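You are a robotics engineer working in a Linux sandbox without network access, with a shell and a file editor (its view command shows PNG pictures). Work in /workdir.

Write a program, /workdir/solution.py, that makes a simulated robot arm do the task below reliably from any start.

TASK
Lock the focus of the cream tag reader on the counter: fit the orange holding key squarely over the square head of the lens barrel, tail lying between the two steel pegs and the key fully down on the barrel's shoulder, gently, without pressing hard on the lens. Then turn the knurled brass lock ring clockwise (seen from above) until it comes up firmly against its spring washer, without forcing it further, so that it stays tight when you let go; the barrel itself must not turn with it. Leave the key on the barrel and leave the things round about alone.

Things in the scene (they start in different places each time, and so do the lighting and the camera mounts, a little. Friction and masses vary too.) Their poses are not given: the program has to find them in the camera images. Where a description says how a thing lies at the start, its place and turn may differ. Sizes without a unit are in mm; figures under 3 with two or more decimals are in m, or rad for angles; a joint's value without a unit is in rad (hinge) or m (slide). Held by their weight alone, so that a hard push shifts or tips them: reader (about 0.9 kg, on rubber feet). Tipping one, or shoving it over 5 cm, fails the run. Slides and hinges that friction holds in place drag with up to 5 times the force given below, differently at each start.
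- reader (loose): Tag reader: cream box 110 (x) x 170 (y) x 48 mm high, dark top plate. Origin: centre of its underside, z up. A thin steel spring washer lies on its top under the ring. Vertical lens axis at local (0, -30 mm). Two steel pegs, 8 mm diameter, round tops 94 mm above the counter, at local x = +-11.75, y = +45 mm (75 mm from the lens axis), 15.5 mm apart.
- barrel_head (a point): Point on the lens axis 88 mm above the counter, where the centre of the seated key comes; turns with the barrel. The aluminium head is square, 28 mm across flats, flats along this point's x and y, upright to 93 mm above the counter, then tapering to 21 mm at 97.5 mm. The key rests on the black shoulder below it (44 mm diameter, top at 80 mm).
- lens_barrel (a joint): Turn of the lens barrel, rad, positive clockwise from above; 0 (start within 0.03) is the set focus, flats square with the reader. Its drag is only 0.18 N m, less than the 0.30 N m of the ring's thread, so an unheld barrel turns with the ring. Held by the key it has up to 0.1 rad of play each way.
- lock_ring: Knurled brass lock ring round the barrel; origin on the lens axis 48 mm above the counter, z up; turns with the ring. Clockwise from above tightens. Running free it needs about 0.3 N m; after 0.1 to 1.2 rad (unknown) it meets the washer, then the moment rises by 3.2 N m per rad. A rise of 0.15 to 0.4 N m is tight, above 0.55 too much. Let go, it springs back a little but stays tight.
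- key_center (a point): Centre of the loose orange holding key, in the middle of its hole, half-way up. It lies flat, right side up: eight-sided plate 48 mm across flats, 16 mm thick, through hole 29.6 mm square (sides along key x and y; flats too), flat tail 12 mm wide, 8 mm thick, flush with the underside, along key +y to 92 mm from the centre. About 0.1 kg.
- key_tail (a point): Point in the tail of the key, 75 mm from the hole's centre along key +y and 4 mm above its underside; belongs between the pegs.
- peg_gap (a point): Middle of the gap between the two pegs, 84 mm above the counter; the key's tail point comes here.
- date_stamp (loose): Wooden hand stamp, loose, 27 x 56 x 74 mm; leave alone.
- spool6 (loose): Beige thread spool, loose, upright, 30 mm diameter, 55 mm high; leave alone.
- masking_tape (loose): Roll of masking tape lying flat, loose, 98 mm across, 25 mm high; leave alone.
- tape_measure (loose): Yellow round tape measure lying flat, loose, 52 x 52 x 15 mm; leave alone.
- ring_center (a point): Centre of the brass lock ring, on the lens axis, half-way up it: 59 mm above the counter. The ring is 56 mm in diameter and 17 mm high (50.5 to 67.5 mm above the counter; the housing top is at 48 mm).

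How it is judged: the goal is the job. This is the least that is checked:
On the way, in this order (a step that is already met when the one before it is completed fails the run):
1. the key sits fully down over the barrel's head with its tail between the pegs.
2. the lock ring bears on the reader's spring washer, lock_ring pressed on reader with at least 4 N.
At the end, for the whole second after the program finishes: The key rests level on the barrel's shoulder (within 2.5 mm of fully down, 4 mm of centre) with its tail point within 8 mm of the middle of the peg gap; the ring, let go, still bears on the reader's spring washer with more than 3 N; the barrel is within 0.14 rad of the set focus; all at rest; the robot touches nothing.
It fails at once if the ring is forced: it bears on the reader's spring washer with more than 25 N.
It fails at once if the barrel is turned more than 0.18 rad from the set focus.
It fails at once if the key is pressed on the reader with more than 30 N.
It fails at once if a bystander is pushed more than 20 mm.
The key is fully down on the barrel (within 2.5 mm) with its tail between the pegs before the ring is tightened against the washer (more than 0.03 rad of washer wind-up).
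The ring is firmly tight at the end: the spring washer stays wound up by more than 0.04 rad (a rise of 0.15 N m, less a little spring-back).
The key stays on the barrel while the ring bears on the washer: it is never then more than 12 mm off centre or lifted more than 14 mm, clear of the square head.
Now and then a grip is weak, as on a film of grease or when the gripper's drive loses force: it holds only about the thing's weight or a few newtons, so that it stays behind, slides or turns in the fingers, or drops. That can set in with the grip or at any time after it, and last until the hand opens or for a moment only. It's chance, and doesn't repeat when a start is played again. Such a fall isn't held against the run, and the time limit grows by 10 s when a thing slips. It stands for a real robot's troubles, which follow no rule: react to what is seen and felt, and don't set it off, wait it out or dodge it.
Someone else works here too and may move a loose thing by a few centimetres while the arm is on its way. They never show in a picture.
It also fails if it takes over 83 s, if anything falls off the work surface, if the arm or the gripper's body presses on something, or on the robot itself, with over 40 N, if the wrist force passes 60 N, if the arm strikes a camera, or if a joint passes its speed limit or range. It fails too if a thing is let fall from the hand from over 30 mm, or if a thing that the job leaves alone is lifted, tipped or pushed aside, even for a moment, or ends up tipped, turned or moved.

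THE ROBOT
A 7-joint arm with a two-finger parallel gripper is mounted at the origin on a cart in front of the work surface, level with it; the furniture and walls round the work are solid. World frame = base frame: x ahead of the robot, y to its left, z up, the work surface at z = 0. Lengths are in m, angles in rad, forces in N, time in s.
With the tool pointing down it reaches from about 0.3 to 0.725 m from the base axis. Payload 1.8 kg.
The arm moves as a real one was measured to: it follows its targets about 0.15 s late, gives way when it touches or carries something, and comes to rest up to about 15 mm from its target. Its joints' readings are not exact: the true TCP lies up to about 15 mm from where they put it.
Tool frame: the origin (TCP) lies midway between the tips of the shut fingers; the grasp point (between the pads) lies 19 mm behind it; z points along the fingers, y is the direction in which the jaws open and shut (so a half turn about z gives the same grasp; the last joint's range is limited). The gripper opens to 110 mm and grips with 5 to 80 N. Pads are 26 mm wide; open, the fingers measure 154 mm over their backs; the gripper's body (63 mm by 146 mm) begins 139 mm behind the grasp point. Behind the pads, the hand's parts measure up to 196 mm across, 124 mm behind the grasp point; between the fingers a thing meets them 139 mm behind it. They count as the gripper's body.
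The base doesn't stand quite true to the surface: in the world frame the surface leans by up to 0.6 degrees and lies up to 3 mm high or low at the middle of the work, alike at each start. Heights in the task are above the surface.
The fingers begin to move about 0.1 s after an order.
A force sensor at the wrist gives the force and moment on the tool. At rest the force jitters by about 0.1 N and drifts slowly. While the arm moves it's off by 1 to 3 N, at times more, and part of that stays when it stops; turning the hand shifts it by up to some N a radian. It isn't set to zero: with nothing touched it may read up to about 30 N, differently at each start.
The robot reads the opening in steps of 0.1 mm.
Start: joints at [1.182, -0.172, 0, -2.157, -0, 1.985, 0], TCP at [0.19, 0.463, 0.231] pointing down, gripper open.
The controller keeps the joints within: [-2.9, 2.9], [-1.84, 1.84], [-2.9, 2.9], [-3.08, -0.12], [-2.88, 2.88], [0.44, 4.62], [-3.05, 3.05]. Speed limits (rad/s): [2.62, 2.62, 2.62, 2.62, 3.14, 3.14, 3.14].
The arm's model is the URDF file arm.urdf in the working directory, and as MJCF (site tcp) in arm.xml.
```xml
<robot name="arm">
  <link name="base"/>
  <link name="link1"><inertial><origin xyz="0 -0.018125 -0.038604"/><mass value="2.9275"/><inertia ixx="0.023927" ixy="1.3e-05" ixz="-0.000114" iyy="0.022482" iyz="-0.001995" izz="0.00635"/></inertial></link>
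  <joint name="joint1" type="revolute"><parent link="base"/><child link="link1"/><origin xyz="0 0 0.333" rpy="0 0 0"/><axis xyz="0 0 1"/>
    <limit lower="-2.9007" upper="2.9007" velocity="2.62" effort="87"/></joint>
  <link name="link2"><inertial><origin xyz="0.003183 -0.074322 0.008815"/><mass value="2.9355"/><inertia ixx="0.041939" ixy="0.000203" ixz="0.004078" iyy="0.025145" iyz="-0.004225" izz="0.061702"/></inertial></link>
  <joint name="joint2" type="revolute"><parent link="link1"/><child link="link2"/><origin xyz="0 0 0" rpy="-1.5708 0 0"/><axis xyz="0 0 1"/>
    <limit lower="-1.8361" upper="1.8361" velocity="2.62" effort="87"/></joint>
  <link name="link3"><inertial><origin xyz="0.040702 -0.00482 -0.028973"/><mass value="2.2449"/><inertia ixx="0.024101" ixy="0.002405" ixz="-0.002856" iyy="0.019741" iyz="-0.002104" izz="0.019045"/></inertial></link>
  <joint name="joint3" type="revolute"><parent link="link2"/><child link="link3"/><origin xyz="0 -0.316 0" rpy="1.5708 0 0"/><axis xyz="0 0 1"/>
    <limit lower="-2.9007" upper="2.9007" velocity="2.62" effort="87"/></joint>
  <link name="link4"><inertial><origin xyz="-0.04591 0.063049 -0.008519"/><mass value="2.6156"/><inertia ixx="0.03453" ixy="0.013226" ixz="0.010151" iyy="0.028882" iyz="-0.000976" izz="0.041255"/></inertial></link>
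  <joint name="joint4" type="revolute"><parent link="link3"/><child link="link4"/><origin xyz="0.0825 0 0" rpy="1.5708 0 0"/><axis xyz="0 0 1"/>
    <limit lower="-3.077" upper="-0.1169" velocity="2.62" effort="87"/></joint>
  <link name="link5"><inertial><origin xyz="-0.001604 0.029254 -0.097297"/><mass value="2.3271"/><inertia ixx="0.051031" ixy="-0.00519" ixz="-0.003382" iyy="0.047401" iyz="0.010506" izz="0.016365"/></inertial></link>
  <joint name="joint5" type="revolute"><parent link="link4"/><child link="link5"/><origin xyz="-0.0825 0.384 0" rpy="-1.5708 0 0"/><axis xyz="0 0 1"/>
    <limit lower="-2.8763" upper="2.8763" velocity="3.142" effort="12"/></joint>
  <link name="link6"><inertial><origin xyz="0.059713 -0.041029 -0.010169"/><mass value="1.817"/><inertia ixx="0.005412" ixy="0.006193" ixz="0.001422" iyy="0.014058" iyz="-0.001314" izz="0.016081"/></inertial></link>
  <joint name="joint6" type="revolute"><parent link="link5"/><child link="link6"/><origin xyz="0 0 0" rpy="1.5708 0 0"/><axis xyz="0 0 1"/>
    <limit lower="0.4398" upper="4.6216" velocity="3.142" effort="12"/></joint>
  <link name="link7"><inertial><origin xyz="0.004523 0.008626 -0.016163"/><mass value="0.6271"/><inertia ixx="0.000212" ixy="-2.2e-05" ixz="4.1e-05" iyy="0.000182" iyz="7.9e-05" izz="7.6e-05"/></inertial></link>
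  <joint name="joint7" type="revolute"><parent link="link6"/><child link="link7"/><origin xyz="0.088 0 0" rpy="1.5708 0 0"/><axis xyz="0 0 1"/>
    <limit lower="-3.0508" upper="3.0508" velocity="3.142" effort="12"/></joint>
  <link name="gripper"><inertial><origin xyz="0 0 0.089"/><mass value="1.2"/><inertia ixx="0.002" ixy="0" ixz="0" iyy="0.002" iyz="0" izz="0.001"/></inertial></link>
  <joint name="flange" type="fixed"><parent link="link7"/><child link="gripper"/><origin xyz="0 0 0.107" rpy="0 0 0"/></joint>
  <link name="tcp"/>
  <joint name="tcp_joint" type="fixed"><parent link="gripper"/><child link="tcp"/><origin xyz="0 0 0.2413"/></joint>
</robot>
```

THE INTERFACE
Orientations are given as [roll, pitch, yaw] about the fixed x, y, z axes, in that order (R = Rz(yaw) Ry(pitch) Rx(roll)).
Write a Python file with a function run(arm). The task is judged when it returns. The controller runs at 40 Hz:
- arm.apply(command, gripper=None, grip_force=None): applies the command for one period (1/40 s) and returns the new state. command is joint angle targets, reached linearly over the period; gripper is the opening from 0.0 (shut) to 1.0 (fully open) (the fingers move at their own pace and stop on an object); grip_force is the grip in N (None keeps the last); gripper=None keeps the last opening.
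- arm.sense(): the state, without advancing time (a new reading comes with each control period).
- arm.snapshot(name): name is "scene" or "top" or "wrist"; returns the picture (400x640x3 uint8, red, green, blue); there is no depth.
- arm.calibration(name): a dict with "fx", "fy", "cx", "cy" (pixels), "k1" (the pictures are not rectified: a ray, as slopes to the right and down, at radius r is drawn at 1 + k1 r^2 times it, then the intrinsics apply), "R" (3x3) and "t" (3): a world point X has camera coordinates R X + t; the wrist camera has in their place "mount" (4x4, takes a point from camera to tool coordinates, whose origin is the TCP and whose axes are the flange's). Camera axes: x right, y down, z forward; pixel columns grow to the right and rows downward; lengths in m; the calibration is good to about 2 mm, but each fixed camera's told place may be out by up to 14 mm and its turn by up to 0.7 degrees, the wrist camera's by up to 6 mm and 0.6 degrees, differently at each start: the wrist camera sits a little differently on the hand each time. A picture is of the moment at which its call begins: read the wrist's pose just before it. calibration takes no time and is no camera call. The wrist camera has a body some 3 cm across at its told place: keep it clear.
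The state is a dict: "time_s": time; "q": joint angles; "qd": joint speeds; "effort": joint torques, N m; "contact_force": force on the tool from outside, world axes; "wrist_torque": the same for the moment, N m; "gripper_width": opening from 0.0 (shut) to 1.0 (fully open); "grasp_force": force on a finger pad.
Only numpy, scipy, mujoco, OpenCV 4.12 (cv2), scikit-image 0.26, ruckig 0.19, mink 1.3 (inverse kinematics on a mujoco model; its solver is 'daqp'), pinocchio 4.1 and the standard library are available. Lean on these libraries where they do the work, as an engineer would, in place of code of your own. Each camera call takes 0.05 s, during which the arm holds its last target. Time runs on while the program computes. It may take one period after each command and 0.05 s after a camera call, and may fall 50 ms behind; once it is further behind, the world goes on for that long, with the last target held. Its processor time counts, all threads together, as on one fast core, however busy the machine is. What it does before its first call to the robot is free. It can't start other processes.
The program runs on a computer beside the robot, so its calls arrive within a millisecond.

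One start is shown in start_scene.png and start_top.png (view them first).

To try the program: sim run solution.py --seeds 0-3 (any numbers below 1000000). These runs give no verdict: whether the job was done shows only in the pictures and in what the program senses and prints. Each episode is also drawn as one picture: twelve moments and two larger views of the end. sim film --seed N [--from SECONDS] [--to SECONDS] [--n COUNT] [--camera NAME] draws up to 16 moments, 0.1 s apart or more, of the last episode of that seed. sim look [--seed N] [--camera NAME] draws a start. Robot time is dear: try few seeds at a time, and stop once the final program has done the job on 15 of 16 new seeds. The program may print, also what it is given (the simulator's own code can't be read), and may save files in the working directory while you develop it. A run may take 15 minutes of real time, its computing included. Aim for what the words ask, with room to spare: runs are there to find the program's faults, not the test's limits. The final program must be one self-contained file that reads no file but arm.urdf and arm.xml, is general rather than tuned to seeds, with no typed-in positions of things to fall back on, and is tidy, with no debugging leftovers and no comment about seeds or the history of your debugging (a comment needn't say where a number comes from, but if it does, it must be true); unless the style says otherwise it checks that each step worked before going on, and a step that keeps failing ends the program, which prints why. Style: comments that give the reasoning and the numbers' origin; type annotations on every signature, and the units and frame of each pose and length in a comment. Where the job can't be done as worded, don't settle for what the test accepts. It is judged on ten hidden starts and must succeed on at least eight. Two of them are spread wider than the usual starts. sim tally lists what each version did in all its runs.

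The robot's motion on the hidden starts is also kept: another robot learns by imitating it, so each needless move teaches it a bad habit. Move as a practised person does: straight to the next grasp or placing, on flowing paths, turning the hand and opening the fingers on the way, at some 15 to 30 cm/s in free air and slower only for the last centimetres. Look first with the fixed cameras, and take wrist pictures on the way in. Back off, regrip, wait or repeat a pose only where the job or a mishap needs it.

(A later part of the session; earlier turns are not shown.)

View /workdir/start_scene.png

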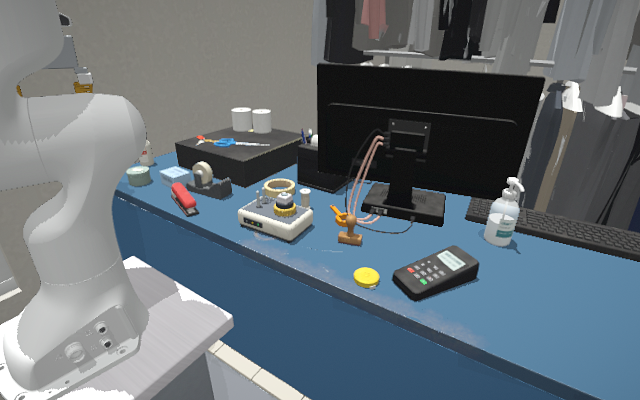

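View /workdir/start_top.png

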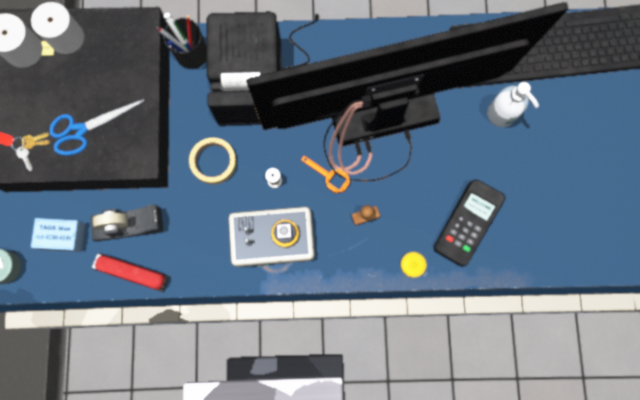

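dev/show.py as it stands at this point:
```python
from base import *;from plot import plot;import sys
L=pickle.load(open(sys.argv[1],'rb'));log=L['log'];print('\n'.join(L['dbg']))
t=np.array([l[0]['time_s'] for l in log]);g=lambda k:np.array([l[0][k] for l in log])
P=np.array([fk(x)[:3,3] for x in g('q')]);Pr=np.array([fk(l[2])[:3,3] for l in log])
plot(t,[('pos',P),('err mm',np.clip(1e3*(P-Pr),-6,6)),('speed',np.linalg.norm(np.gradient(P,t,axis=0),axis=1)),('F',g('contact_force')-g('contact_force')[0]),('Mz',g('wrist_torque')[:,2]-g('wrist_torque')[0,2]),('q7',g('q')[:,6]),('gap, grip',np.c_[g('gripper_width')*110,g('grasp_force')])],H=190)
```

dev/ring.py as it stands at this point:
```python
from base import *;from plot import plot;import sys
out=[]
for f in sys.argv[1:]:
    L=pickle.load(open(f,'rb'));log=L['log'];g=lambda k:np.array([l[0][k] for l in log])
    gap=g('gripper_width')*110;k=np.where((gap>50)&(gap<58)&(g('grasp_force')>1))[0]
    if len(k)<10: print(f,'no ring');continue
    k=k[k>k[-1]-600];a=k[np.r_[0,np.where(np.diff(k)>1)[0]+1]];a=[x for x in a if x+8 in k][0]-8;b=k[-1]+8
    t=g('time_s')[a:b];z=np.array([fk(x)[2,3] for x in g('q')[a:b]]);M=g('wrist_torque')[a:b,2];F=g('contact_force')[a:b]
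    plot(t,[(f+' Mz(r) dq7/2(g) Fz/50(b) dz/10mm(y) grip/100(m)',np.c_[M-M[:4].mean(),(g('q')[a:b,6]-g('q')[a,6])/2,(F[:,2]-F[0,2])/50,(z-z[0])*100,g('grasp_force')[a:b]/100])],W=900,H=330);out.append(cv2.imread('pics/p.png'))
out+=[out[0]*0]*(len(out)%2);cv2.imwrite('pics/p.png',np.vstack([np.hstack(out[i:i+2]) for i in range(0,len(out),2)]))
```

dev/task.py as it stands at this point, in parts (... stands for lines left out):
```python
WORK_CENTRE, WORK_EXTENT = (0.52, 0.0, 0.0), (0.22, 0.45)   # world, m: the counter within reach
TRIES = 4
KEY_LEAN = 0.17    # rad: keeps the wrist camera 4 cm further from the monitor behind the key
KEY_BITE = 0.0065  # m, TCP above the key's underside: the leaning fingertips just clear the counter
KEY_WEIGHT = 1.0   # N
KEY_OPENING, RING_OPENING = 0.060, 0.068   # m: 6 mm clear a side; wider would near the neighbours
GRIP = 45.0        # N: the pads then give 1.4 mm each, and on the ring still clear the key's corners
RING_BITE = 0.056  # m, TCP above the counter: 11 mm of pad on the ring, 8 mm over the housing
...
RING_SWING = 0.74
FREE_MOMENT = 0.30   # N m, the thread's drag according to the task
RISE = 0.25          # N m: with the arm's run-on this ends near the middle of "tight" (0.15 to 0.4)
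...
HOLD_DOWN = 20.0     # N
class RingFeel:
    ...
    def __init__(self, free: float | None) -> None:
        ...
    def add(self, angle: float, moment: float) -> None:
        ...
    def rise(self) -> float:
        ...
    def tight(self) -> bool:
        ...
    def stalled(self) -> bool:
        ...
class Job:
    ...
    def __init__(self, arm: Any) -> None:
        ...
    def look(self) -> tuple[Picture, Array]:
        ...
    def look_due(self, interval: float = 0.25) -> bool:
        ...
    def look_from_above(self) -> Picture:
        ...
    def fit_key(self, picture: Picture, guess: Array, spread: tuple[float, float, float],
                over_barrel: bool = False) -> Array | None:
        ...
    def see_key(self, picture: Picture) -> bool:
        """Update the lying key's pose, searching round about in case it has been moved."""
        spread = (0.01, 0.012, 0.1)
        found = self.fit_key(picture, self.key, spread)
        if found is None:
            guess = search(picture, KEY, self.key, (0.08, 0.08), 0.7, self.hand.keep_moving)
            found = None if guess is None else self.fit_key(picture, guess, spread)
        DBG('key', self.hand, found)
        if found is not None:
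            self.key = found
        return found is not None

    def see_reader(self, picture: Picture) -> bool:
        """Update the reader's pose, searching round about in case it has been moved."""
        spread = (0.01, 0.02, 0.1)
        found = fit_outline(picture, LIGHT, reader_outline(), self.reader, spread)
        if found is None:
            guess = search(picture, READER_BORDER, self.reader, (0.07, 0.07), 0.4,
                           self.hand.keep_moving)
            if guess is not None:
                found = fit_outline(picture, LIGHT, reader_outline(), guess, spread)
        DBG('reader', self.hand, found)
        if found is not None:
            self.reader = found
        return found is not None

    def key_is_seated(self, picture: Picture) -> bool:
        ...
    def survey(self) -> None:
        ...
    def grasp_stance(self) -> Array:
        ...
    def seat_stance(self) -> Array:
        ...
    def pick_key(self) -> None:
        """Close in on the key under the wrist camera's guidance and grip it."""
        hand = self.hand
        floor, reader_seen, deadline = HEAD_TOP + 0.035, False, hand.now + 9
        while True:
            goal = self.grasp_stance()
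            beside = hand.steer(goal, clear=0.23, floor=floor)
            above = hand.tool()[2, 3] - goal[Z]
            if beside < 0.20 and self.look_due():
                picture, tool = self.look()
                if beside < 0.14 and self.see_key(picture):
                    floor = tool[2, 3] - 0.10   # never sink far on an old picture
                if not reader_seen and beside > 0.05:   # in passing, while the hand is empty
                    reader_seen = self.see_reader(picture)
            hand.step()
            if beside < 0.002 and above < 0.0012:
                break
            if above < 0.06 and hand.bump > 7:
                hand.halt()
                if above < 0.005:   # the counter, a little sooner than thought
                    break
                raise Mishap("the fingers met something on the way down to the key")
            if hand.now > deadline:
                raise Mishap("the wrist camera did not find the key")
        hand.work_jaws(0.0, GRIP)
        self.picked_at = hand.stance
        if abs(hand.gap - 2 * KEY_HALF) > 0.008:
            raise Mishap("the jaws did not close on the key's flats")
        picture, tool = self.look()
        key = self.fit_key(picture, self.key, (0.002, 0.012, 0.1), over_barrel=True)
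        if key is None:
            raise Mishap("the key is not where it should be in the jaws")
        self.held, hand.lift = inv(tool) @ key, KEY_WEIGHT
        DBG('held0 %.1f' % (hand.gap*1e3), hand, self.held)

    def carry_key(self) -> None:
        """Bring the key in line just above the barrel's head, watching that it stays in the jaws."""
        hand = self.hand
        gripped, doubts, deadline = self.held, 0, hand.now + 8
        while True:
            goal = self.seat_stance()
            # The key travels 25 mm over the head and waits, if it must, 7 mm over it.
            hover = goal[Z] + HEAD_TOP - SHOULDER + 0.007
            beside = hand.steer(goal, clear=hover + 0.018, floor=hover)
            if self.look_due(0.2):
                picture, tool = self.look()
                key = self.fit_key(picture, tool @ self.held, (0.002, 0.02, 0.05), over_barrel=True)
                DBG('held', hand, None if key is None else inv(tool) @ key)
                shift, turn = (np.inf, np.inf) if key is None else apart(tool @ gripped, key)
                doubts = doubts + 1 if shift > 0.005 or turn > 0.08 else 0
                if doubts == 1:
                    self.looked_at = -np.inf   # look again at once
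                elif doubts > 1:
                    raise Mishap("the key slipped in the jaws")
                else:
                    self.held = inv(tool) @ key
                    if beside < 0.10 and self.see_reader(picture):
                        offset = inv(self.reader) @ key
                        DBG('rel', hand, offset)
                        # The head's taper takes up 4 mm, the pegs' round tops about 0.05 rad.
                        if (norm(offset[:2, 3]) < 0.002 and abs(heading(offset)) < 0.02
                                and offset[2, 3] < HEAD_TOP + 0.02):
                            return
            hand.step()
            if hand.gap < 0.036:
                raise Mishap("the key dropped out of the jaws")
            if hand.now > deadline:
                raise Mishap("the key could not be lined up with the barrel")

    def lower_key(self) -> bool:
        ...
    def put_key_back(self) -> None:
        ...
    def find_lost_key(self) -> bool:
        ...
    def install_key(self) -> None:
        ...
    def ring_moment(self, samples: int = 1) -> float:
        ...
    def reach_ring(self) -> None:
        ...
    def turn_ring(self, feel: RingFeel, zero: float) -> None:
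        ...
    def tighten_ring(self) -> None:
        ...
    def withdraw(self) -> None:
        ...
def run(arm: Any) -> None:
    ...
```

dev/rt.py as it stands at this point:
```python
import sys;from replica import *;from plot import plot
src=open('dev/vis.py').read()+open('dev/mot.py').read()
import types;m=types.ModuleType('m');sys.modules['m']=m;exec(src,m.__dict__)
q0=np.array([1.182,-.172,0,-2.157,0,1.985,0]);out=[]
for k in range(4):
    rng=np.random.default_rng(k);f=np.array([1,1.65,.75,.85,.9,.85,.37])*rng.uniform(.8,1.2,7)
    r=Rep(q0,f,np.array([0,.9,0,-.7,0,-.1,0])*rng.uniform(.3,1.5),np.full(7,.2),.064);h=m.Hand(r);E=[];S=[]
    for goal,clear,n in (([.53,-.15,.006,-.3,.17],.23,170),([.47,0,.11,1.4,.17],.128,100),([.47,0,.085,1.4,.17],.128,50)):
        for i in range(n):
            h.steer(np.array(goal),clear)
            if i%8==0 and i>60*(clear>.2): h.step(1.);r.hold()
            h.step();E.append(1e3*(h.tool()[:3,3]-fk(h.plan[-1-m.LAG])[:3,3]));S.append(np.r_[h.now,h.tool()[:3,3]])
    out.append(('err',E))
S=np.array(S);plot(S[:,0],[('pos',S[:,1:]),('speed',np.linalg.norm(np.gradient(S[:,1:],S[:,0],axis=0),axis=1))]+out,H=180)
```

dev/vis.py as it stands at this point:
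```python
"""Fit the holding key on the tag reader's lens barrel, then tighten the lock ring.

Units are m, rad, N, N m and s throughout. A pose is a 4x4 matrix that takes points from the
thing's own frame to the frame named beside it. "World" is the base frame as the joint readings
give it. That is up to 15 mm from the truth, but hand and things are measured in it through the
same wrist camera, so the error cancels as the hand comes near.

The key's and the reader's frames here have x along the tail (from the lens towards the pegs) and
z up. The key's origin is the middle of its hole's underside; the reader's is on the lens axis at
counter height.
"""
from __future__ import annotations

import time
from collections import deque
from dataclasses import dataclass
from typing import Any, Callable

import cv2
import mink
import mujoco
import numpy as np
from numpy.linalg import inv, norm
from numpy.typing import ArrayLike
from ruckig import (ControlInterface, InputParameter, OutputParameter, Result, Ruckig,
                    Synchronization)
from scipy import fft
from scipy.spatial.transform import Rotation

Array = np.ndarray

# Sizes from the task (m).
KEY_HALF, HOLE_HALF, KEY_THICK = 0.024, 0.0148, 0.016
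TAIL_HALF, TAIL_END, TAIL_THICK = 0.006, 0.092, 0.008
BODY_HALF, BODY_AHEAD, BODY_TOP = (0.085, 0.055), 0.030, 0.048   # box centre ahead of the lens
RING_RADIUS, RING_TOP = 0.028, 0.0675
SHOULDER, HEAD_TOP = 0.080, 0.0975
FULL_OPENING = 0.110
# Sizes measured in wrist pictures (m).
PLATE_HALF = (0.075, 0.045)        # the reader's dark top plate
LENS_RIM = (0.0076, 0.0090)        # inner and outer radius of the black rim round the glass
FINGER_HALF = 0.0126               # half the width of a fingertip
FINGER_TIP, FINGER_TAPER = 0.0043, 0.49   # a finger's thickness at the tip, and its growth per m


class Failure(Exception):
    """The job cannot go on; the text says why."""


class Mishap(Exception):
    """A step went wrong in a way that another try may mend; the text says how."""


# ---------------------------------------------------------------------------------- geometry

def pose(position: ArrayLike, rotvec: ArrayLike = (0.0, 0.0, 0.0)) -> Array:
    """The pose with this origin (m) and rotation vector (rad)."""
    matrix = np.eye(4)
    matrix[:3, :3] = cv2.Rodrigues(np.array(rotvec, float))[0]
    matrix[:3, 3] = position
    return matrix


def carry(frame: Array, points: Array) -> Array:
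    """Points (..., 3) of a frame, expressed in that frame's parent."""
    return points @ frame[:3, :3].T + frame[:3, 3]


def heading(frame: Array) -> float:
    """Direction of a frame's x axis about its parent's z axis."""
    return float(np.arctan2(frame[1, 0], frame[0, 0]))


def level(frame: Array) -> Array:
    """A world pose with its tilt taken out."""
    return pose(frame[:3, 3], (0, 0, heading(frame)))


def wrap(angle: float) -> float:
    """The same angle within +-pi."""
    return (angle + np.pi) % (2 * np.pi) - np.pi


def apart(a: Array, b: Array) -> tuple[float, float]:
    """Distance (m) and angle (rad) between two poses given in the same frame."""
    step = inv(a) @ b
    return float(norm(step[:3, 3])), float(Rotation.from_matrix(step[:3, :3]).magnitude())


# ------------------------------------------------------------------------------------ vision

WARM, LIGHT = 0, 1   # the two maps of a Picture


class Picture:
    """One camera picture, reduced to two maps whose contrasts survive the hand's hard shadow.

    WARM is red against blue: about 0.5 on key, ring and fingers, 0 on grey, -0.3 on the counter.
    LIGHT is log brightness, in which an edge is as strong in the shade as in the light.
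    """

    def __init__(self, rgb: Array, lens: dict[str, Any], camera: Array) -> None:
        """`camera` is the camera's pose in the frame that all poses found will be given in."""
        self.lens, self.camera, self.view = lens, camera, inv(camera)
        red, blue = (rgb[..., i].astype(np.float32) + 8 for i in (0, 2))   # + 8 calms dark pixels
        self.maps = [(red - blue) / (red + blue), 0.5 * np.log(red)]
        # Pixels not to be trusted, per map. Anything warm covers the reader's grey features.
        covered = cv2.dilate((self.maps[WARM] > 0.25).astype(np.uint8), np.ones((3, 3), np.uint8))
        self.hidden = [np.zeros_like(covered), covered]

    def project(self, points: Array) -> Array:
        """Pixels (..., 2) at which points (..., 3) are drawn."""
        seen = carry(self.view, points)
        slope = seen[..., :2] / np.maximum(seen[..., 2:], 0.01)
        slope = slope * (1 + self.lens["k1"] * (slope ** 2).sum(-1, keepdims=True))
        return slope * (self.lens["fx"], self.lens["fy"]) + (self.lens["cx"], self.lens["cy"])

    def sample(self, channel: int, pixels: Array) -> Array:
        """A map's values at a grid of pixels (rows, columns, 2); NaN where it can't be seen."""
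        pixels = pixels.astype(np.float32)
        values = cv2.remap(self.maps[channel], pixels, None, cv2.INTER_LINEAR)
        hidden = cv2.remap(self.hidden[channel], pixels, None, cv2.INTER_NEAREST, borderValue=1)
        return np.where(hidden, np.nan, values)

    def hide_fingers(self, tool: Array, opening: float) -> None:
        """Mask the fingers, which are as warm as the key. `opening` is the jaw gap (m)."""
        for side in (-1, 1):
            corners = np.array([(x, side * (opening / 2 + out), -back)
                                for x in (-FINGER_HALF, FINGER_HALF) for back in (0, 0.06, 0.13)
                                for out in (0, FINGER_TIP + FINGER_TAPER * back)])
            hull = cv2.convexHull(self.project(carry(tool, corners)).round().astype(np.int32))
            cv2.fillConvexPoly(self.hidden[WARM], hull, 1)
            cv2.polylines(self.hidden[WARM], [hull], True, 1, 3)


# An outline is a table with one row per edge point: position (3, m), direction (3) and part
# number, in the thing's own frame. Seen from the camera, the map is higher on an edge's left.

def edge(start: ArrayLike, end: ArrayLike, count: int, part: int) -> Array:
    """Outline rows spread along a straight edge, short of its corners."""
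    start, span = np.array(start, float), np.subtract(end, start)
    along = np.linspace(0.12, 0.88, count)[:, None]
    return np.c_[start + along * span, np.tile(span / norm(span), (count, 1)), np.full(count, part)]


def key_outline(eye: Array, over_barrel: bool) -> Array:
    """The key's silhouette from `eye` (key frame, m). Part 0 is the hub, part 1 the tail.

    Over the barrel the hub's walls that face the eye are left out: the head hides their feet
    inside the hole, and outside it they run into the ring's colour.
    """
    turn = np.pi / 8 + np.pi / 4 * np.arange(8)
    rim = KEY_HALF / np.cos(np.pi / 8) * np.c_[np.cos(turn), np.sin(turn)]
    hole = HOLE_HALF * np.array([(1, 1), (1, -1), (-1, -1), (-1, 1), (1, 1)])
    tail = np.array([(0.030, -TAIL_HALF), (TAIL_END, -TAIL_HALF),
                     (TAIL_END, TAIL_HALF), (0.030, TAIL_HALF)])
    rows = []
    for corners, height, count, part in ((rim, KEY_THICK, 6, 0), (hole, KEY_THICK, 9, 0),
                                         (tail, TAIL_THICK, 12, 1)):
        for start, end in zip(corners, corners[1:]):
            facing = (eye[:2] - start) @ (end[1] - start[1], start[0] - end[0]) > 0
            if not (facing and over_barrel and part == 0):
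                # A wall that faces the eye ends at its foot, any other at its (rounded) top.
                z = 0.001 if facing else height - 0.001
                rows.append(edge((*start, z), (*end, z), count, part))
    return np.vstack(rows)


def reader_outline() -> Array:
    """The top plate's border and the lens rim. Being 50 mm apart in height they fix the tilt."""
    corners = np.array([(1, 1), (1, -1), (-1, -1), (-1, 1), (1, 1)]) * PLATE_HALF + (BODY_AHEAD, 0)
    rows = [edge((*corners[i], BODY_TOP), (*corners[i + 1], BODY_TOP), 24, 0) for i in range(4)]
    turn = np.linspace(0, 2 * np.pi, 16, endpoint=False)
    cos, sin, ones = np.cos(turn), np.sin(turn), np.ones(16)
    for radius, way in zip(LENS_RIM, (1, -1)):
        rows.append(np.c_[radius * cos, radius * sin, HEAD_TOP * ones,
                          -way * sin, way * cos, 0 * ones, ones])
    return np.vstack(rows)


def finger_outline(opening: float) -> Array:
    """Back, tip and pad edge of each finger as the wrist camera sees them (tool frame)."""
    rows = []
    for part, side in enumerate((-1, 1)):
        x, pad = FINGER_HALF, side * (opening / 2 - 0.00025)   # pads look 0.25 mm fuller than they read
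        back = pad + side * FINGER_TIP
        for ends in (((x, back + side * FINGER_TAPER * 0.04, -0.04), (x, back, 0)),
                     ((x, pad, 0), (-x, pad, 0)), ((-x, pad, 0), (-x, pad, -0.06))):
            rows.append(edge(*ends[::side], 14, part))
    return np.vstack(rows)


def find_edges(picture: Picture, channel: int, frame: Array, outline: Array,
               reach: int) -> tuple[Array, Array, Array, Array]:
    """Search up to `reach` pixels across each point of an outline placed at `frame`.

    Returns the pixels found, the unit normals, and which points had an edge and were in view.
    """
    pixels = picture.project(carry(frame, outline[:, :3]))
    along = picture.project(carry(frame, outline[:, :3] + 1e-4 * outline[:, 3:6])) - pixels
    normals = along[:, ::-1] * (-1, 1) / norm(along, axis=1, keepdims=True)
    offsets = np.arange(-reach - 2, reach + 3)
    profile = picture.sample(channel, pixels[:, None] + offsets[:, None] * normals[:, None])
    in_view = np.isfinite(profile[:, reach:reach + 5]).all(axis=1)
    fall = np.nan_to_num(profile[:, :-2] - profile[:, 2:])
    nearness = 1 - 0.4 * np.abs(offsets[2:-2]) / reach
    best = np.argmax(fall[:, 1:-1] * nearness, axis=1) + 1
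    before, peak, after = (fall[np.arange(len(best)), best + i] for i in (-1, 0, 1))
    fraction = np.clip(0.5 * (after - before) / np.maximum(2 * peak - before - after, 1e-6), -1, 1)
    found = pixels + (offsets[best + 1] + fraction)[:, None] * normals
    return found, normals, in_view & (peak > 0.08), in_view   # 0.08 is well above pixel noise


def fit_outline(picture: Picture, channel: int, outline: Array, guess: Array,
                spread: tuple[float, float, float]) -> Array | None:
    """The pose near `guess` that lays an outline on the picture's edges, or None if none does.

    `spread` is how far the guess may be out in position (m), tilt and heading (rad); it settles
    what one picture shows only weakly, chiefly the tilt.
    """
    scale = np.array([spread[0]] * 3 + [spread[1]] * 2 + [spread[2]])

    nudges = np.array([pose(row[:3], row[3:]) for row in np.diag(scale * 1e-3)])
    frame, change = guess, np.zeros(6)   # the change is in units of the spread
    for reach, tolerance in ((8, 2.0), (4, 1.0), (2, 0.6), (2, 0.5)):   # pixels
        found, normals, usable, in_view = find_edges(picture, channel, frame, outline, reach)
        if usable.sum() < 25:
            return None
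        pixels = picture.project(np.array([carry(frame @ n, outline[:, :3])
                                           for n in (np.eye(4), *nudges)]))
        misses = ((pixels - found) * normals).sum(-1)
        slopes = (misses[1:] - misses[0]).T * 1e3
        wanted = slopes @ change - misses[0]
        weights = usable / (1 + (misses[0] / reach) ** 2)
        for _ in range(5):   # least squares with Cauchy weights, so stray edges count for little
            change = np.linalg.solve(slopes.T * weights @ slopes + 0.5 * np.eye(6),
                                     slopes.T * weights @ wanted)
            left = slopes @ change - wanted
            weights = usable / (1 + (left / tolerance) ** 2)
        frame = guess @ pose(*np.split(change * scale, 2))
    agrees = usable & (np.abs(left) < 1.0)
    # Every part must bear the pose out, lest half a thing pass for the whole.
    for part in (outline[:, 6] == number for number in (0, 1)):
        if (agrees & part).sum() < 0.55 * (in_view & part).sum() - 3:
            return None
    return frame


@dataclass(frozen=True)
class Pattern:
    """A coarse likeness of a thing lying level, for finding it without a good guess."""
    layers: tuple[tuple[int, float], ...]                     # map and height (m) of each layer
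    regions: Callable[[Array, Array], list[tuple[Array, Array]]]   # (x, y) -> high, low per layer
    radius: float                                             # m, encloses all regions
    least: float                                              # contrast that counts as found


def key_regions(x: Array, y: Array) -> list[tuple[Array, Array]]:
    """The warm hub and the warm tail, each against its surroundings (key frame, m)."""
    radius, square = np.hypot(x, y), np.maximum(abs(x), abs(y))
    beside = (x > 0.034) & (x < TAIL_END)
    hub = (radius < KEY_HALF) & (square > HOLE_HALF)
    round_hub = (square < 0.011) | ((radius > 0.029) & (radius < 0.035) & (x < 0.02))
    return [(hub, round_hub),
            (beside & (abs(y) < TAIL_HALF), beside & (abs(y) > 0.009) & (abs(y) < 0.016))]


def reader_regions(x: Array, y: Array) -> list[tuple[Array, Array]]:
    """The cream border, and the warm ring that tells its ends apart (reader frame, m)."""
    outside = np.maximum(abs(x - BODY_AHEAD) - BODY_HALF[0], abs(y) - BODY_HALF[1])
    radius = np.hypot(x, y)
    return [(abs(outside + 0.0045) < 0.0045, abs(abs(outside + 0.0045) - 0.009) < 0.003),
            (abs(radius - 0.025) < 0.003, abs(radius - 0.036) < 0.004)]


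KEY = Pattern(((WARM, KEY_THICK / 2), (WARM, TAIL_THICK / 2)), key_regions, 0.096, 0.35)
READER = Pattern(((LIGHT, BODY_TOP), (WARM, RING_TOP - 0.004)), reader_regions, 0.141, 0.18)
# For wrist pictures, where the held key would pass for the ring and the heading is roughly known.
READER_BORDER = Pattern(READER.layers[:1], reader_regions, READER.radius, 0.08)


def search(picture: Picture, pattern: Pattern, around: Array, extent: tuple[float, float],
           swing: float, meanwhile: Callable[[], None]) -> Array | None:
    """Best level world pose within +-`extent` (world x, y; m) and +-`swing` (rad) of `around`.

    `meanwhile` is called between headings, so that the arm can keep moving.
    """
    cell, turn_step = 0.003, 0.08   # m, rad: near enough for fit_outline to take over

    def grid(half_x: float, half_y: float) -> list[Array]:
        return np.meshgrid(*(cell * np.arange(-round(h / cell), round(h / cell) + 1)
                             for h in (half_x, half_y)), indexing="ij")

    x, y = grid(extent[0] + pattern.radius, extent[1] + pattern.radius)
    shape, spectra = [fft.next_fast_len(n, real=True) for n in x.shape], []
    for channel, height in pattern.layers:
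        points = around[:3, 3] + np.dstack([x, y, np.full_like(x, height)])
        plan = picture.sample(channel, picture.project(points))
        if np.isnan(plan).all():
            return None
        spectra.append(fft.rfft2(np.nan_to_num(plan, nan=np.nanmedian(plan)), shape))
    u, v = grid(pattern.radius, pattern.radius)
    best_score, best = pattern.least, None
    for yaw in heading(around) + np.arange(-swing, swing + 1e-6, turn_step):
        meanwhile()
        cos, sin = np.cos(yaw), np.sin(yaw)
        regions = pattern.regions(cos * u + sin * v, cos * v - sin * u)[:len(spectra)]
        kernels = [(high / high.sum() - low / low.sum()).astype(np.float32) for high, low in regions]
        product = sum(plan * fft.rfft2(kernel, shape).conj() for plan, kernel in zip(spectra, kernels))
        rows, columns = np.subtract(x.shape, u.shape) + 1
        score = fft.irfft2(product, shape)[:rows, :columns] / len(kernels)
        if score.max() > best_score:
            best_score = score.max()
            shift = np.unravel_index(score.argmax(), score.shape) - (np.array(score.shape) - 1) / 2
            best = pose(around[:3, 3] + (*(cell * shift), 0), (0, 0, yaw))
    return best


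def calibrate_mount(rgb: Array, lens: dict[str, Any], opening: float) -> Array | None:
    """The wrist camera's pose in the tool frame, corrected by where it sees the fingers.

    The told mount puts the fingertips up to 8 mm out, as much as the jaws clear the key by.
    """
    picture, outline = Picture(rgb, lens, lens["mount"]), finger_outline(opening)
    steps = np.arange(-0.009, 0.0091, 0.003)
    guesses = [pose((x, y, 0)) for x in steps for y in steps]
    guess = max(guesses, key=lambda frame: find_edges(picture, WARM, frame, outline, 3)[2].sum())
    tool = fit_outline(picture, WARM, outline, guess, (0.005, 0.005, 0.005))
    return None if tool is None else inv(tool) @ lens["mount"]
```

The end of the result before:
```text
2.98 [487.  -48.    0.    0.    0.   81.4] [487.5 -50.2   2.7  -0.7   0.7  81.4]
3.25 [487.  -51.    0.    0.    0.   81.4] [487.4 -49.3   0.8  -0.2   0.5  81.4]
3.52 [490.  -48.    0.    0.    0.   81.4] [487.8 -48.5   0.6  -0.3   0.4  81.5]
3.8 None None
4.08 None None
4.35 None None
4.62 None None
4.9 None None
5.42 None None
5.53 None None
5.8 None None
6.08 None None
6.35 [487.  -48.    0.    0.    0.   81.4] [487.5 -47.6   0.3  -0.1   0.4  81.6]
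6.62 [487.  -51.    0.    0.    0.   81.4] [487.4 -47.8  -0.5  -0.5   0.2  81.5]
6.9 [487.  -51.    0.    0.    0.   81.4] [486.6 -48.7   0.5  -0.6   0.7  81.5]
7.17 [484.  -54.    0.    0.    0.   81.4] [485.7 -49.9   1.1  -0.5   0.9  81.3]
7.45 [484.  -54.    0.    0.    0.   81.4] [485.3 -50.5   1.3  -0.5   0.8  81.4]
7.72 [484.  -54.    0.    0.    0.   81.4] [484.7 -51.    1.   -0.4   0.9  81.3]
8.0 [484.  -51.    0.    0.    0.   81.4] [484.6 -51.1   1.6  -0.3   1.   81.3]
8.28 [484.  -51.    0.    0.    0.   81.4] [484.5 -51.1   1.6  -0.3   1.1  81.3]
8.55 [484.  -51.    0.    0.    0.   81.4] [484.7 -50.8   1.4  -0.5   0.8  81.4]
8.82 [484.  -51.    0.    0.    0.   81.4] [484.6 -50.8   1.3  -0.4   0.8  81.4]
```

```bash
cd /workdir; python - <<'E'
s=open('dev/task.py').read()
s=s.replace("found = self.fit_key(picture, self.key, spread)","found = self.fit_key(picture, level(self.key), spread)")
s=s.replace("reader_outline(), self.reader, spread)","reader_outline(), level(self.reader), spread)")
s=s.replace("self.fit_key(picture, tool @ self.held, (0.002","self.fit_key(picture, tool @ gripped, (0.002")
s=s.replace("self.fit_key(picture, self.key, (0.002, 0.012, 0.1), over_barrel=True)","self.fit_key(picture, level(self.key), (0.002, 0.012, 0.1), over_barrel=True)")
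open('dev/task.py','w').write(s)
s=open('dev/vis.py').read()
s=s.replace('''    """A world pose with its tilt taken out."""
    return pose(frame[:3, 3], (0, 0, heading(frame)))''','''    """A world pose with its tilt taken out, unless that is too large to be a measuring error."""
    return frame if frame[2, 2] < np.cos(0.06) else pose(frame[:3, 3], (0, 0, heading(frame)))''')
open('dev/vis.py','w').write(s)
E
cat > dev/go.sh <<'E'
cd /workdir; cat dev/vis.py dev/mot.py dev/task.py dev/wrap.py $2 > dev/try.py; sim run dev/try.py --seeds $1 | grep -v drawn | tee data/last.txt; F=$(grep -o 'data/r_[0-9]*.pkl' data/last.txt)
for f in $F; do echo $f; python dev/show.py $f | grep -E 'held0|touch|seated|stop|lost'; done; python dev/show.py $(echo $F|cut -d' ' -f1) > data/first.txt; cp pics/p.png pics/a.png; python dev/ring.py $F
E
bash dev/go.sh 1,5,6,7; cat data/first.txt
```

View /workdir/pics/p.png

View /workdir/pics/a.png

```text
seed 1: stopped at 83.00 s: out of time (83.0 s)
  peaks (forces smoothed over 0.04 s; joint_speed as a share of its limit): {'wrist_N': 2.6, 'joint_speed': 0.45}
  printed:
    13.1 s: the key could not be lined up with the barrel
    data/r_10408665.pkl
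seed 5: stopped at 83.00 s: out of time (83.0 s)
  peaks (forces smoothed over 0.04 s; joint_speed as a share of its limit): {'wrist_N': 16.59, 'joint_speed': 0.64}
  printed:
    12.4 s: the key keeps catching on the barrel's head
    data/r_11006801.pkl
seed 6: ran (16.84 s, 0.14 s of it while the program computed)
  peaks (forces smoothed over 0.04 s; joint_speed as a share of its limit): {'wrist_N': 17.95, 'joint_speed': 0.65}
  printed:
    Done: the key is seated and the ring is tight.
    data/r_14339071.pkl
seed 7: stopped at 93.01 s: out of time (93.01 s)
  peaks (forces smoothed over 0.04 s; joint_speed as a share of its limit): {'wrist_N': 2.92, 'joint_speed': 0.39}
  printed:
    13.2 s: the key could not be lined up with the barrel
    data/r_13734089.pkl
4 run
data/r_10408665.pkl
 5.10 held0 45.2 tcp [ 513.4 -238.8    9. ] [  -0.6   -0.4    5.9 -180.    -9.9    0.1]
data/r_11006801.pkl
 4.92 held0 45.0 tcp [ 525.3 -163.7    9.9] [  -1.3   -0.2    5.6 -179.7  -10.4   -0.1]
 8.60 touch 6.7 9.2N tcp [488.1 -42.9  95.2] 
 9.88 touch 5.9 10.0N tcp [488.2 -43.5  92.4] 
11.12 touch 4.9 9.3N tcp [487.7 -44.7  91.3] 
12.40 touch 4.6 9.3N tcp [487.5 -45.   90.6] 
data/r_14339071.pkl
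 5.30 held0 45.0 tcp [ 523.2 -259.2   10.2] [  -1.3   -0.2    5.6 -179.9  -10.2    0.1]
 9.00 touch 5.3 9.3N tcp [ 466.6 -133.3   94.9] 
10.88 seated     tcp [ 464.3 -136.6   80.2] [-0.9 -0.4  0.1  0.5  0.8 -0.8]
13.95 stop a=0.398 level=0.224 rise=0.266 met=0.30581619707250374 (True, False, np.False_) tcp [ 463.9 -134.3   58. ] 
15.40 seated     tcp [ 463.8 -134.1  140.1] [-0.6 -0.4  0.6 -0.4  0.6 -0.7]
data/r_13734089.pkl
 5.08 held0 45.0 tcp [ 475.3 -215.6    9. ] [  -0.9   -0.5    6.2 -179.8   -9.9    0.2]
data/r_10408665.pkl no ring
data/r_11006801.pkl no ring
data/r_13734089.pkl no ring
 0.00 mount      tcp [189.2 461.8 230.3] [ 2.5  4.5  4.1 -0.1  0.1  0.1]
 0.68 topkey     tcp [197.4 453.1 229.9] [ 499.  -210.     0.     0.     0.    12.5]
 0.68 topreader  tcp [197.4 453.1 229.9] [502.    6.    0.    0.    0.  108.8]
 2.80 reader     tcp [422.9 -58.8 194.3] [518.5 -25.3   2.6  -0.    1.  104. ]
 3.10 key        tcp [ 454.4 -133.3  171.2] [ 512.  -243.     8.1    0.     0.1   13.2]
 3.33 key        tcp [ 477.7 -186.8  154.2] [ 512.4 -243.     6.    -0.1    0.2   13.2]
 3.60 key        tcp [ 503.  -235.3  138.3] [ 512.6 -242.6    5.3   -0.4   -0.2   13.2]
 3.88 key        tcp [ 512.8 -243.7  103.1] [ 512.9 -241.7    4.1   -0.5    0.1   13.3]
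 4.15 key        tcp [ 511.7 -241.7   51.4] [ 513.4 -240.1    3.9   -0.5    0.2   13.5]
 4.42 key        tcp [ 513.8 -240.7   24.1] [ 513.5 -239.     3.1   -0.7    0.3   13.5]
 4.70 key        tcp [ 512.7 -239.2   10.6] [ 513.5 -238.6    3.    -0.5    0.2   13.6]
 5.10 held0 45.2 tcp [ 513.4 -238.8    9. ] [  -0.6   -0.4    5.9 -180.    -9.9    0.1]
 5.35 held       tcp [ 513.9 -238.2   15.2] [  -0.6   -0.4    5.4 -179.8  -10.4    0.1]
 5.60 held       tcp [ 513.1 -238.    61.1] [  -0.6   -0.5    5.6 -179.8  -10.4    0.2]
 5.85 held       tcp [ 514.  -236.8  114.1] [  -0.6   -0.4    5.5 -179.8  -10.4    0.2]
 6.10 held       tcp [ 514.  -209.9  131.3] [  -0.6   -0.4    5.4 -179.6  -10.4    0.2]
 6.35 held       tcp [ 516.9 -154.1  130.5] [  -0.6   -0.3    5.3 -179.8  -10.4    0. ]
 6.60 held       tcp [516.2 -98.5 131.1] [  -0.5   -0.4    5.3 -179.5  -10.6    0.2]
 6.85 held       tcp [518.  -43.  129.4] [  -0.5   -0.5    5.5 -179.4  -10.6    0.2]
 6.85 reader     tcp [518.  -43.  129.4] [520.2 -21.7   2.2  -0.5   0.9 104.2]
 6.85 rel        tcp [518.  -43.  129.4] [-35.1  11.  123.    1.4  15.7 -12.7]
 7.10 held       tcp [519.1 -25.4 121.1] [  -0.5   -0.5    5.4 -179.7  -10.6    0.2]
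 7.10 reader     tcp [519.1 -25.4 121.1] [520.9 -19.6   3.4  -0.7   0.7 104.3]
 7.10 rel        tcp [519.1 -25.4 121.1] [ -9.6   3.2 114.    0.9  19.8  -0.9]
 7.35 held       tcp [520.  -20.6 113.3] [  -0.4   -0.5    5.3 -179.7  -10.5    0.2]
 7.35 reader     tcp [520.  -20.6 113.3] [521.1 -18.9   3.8  -0.8   0.8 104.4]
 7.35 rel        tcp [520.  -20.6 113.3] [ -6.4   1.8 104.    1.3  20.5   0.1]
 7.60 held       tcp [520.6 -18.6 114.1] [  -0.5   -0.5    5.5 -179.7  -10.6    0.2]
 7.60 reader     tcp [520.6 -18.6 114.1] [521.  -18.8   3.8  -0.9   0.7 104.4]
 7.60 rel        tcp [520.6 -18.6 114.1] [ -2.5  -1.2 105.2   1.2  20.3   0.2]
 7.85 held       tcp [519.8 -19.9 113.8] [  -0.5   -0.5    5.5 -179.6  -10.7    0.2]
 7.85 reader     tcp [519.8 -19.9 113.8] [521.  -18.9   3.7  -0.9   0.7 104.4]
 7.85 rel        tcp [519.8 -19.9 113.8] [ -3.5   0.1 104.8   1.3  20.5   0.3]
 8.10 held       tcp [519.8 -19.9 113.9] [  -0.5   -0.5    5.5 -179.6  -10.6    0.2]
 8.10 reader     tcp [519.8 -19.9 113.9] [521.  -18.8   3.8  -0.9   0.7 104.4]
 8.10 rel        tcp [519.8 -19.9 113.9] [ -3.6   0.3 104.7   1.4  20.6   0.4]
 8.32 held       tcp [519.8 -19.8 113.8] [  -0.5   -0.5    5.5 -179.6  -10.6    0.2]
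 8.32 reader     tcp [519.8 -19.8 113.8] [521.  -18.8   3.8  -0.9   0.8 104.4]
 8.32 rel        tcp [519.8 -19.8 113.8] [ -3.6   0.3 104.7   1.4  20.5   0.4]
 8.55 held       tcp [519.8 -19.9 113.9] [  -0.5   -0.5    5.5 -179.7  -10.7    0.2]
 8.55 reader     tcp [519.8 -19.9 113.9] [521.  -18.8   3.8  -0.9   0.8 104.4]
 8.55 rel        tcp [519.8 -19.9 113.9] [ -3.6   0.2 104.7   1.3  20.6   0.4]
 8.78 held       tcp [519.8 -19.9 113.8] [  -0.5   -0.5    5.5 -179.6  -10.7    0.2]
 8.78 reader     tcp [519.8 -19.9 113.8] [521.  -18.9   3.8  -0.9   0.8 104.4]
 8.78 rel        tcp [519.8 -19.9 113.8] [ -3.6   0.3 104.8   1.4  20.5   0.3]
 9.00 held       tcp [519.8 -19.9 113.8] [  -0.5   -0.5    5.5 -179.7  -10.7    0.2]
 9.00 reader     tcp [519.8 -19.9 113.8] [521.  -18.8   3.8  -0.9   0.8 104.4]
 9.00 rel        tcp [519.8 -19.9 113.8] [ -3.6   0.3 104.7   1.3  20.6   0.3]
 9.22 held       tcp [519.8 -19.8 113.8] [  -0.5   -0.5    5.5 -179.6  -10.7    0.2]
 9.22 reader     tcp [519.8 -19.8 113.8] [521.1 -18.9   3.7  -0.9   0.8 104.4]
 9.22 rel        tcp [519.8 -19.8 113.8] [ -3.5   0.2 104.8   1.4  20.6   0.3]
 9.45 held       tcp [519.8 -19.8 113.8] [  -0.5   -0.5    5.5 -179.6  -10.7    0.2]
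 9.45 reader     tcp [519.8 -19.8 113.8] [521.1 -18.9   3.7  -0.9   0.8 104.4]
 9.45 rel        tcp [519.8 -19.8 113.8] [ -3.6   0.2 104.8   1.4  20.5   0.3]
 9.68 held       tcp [519.9 -19.8 113.9] [  -0.5   -0.5    5.5 -179.6  -10.7    0.2]
 9.68 reader     tcp [519.9 -19.8 113.9] [521.  -18.9   3.7  -0.9   0.8 104.5]
 9.68 rel        tcp [519.9 -19.8 113.9] [ -3.6   0.2 104.8   1.4  20.5   0.2]
 9.90 held       tcp [519.9 -19.8 113.8] [  -0.5   -0.5    5.5 -179.6  -10.7    0.2]
 9.90 reader     tcp [519.9 -19.8 113.8] [521.  -18.9   3.7  -0.9   0.8 104.5]
 9.90 rel        tcp [519.9 -19.8 113.8] [ -3.6   0.2 104.8   1.3  20.5   0.2]
10.12 held       tcp [519.9 -19.8 113.8] [  -0.5   -0.5    5.5 -179.6  -10.7    0.2]
10.12 reader     tcp [519.9 -19.8 113.8] [521.  -18.9   3.7  -0.9   0.8 104.5]
10.12 rel        tcp [519.9 -19.8 113.8] [ -3.5   0.2 104.8   1.4  20.6   0.2]
10.35 held       tcp [519.8 -19.8 113.8] [  -0.5   -0.5    5.5 -179.6  -10.7    0.2]
10.35 reader     tcp [519.8 -19.8 113.8] [521.1 -18.9   3.7  -0.9   0.8 104.5]
10.35 rel        tcp [519.8 -19.8 113.8] [ -3.6   0.2 104.8   1.4  20.5   0.2]
10.57 held       tcp [519.9 -19.8 113.9] [  -0.5   -0.5    5.5 -179.6  -10.7    0.2]
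10.57 reader     tcp [519.9 -19.8 113.9] [521.1 -18.9   3.8  -0.9   0.8 104.5]
10.57 rel        tcp [519.9 -19.8 113.9] [ -3.6   0.2 104.8   1.4  20.5   0.2]
10.80 held       tcp [519.8 -19.8 113.8] [  -0.5   -0.5    5.5 -179.5  -10.7    0.2]
10.80 reader     tcp [519.8 -19.8 113.8] [521.  -18.9   3.7  -0.9   0.8 104.5]
10.80 rel        tcp [519.8 -19.8 113.8] [ -3.6   0.2 104.8   1.4  20.5   0.2]
11.03 held       tcp [520.  -19.8 113.9] [  -0.5   -0.5    5.5 -179.6  -10.7    0.2]
11.03 reader     tcp [520.  -19.8 113.9] [521.  -18.8   3.8  -0.9   0.8 104.4]
11.03 rel        tcp [520.  -19.8 113.9] [ -3.5   0.2 104.7   1.3  20.5   0.3]
11.25 held       tcp [520.  -19.8 113.9] [  -0.5   -0.5    5.5 -179.7  -10.7    0.2]
11.25 reader     tcp [520.  -19.8 113.9] [521.  -18.9   3.8  -0.9   0.7 104.4]
11.25 rel        tcp [520.  -19.8 113.9] [ -3.5   0.1 104.7   1.3  20.6   0.3]
11.47 held       tcp [520.  -19.8 113.9] [  -0.5   -0.5    5.5 -179.6  -10.7    0.2]
11.47 reader     tcp [520.  -19.8 113.9] [521.  -18.9   3.8  -0.9   0.8 104.4]
11.47 rel        tcp [520.  -19.8 113.9] [ -3.5   0.1 104.9   1.3  20.5   0.3]
11.70 held       tcp [520.  -19.7 113.9] [  -0.5   -0.5    5.5 -179.6  -10.7    0.2]
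11.70 reader     tcp [520.  -19.7 113.9] [521.1 -18.8   3.8  -0.9   0.7 104.4]
11.70 rel        tcp [520.  -19.7 113.9] [ -3.5   0.1 104.8   1.4  20.6   0.3]
11.93 held       tcp [520.  -19.6 113.9] [  -0.5   -0.5    5.5 -179.7  -10.7    0.2]
11.93 reader     tcp [520.  -19.6 113.9] [521.  -18.9   3.7  -0.9   0.8 104.4]
11.93 rel        tcp [520.  -19.6 113.9] [ -3.5   0.1 104.8   1.3  20.6   0.3]
12.15 held       tcp [520.  -19.6 113.9] [  -0.5   -0.5    5.5 -179.7  -10.7    0.2]
12.15 reader     tcp [520.  -19.6 113.9] [520.9 -19.    3.6  -0.8   0.8 104.4]
12.15 rel        tcp [520.  -19.6 113.9] [ -3.3   0.  105.    1.2  20.6   0.3]
12.38 held       tcp [520.1 -19.6 113.9] [  -0.5   -0.5    5.5 -179.5  -10.7    0.2]
12.38 reader     tcp [520.1 -19.6 113.9] [521.  -19.    3.6  -0.8   0.8 104.4]
12.38 rel        tcp [520.1 -19.6 113.9] [ -3.3   0.  105.    1.3  20.6   0.3]
12.60 held       tcp [520.1 -19.7 113.9] [  -0.5   -0.5    5.5 -179.6  -10.7    0.2]
12.60 reader     tcp [520.1 -19.7 113.9] [520.9 -18.9   3.7  -0.8   0.8 104.4]
12.60 rel        tcp [520.1 -19.7 113.9] [ -3.4   0.  105.    1.2  20.6   0.3]
12.82 held       tcp [520.2 -19.6 114. ] [  -0.5   -0.5    5.5 -179.6  -10.7    0.2]
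12.82 reader     tcp [520.2 -19.6 114. ] [521.  -18.7   3.9  -0.8   0.8 104.4]
12.82 rel        tcp [520.2 -19.6 114. ] [ -3.5   0.  104.8   1.3  20.6   0.3]
13.05 held       tcp [520.2 -19.3 114.1] [  -0.5   -0.5    5.5 -179.6  -10.7    0.2]
13.05 reader     tcp [520.2 -19.3 114.1] [521.  -18.8   3.7  -0.8   0.7 104.4]
13.05 rel        tcp [520.2 -19.3 114.1] [ -3.2  -0.  105.    1.3  20.7   0.3]
```

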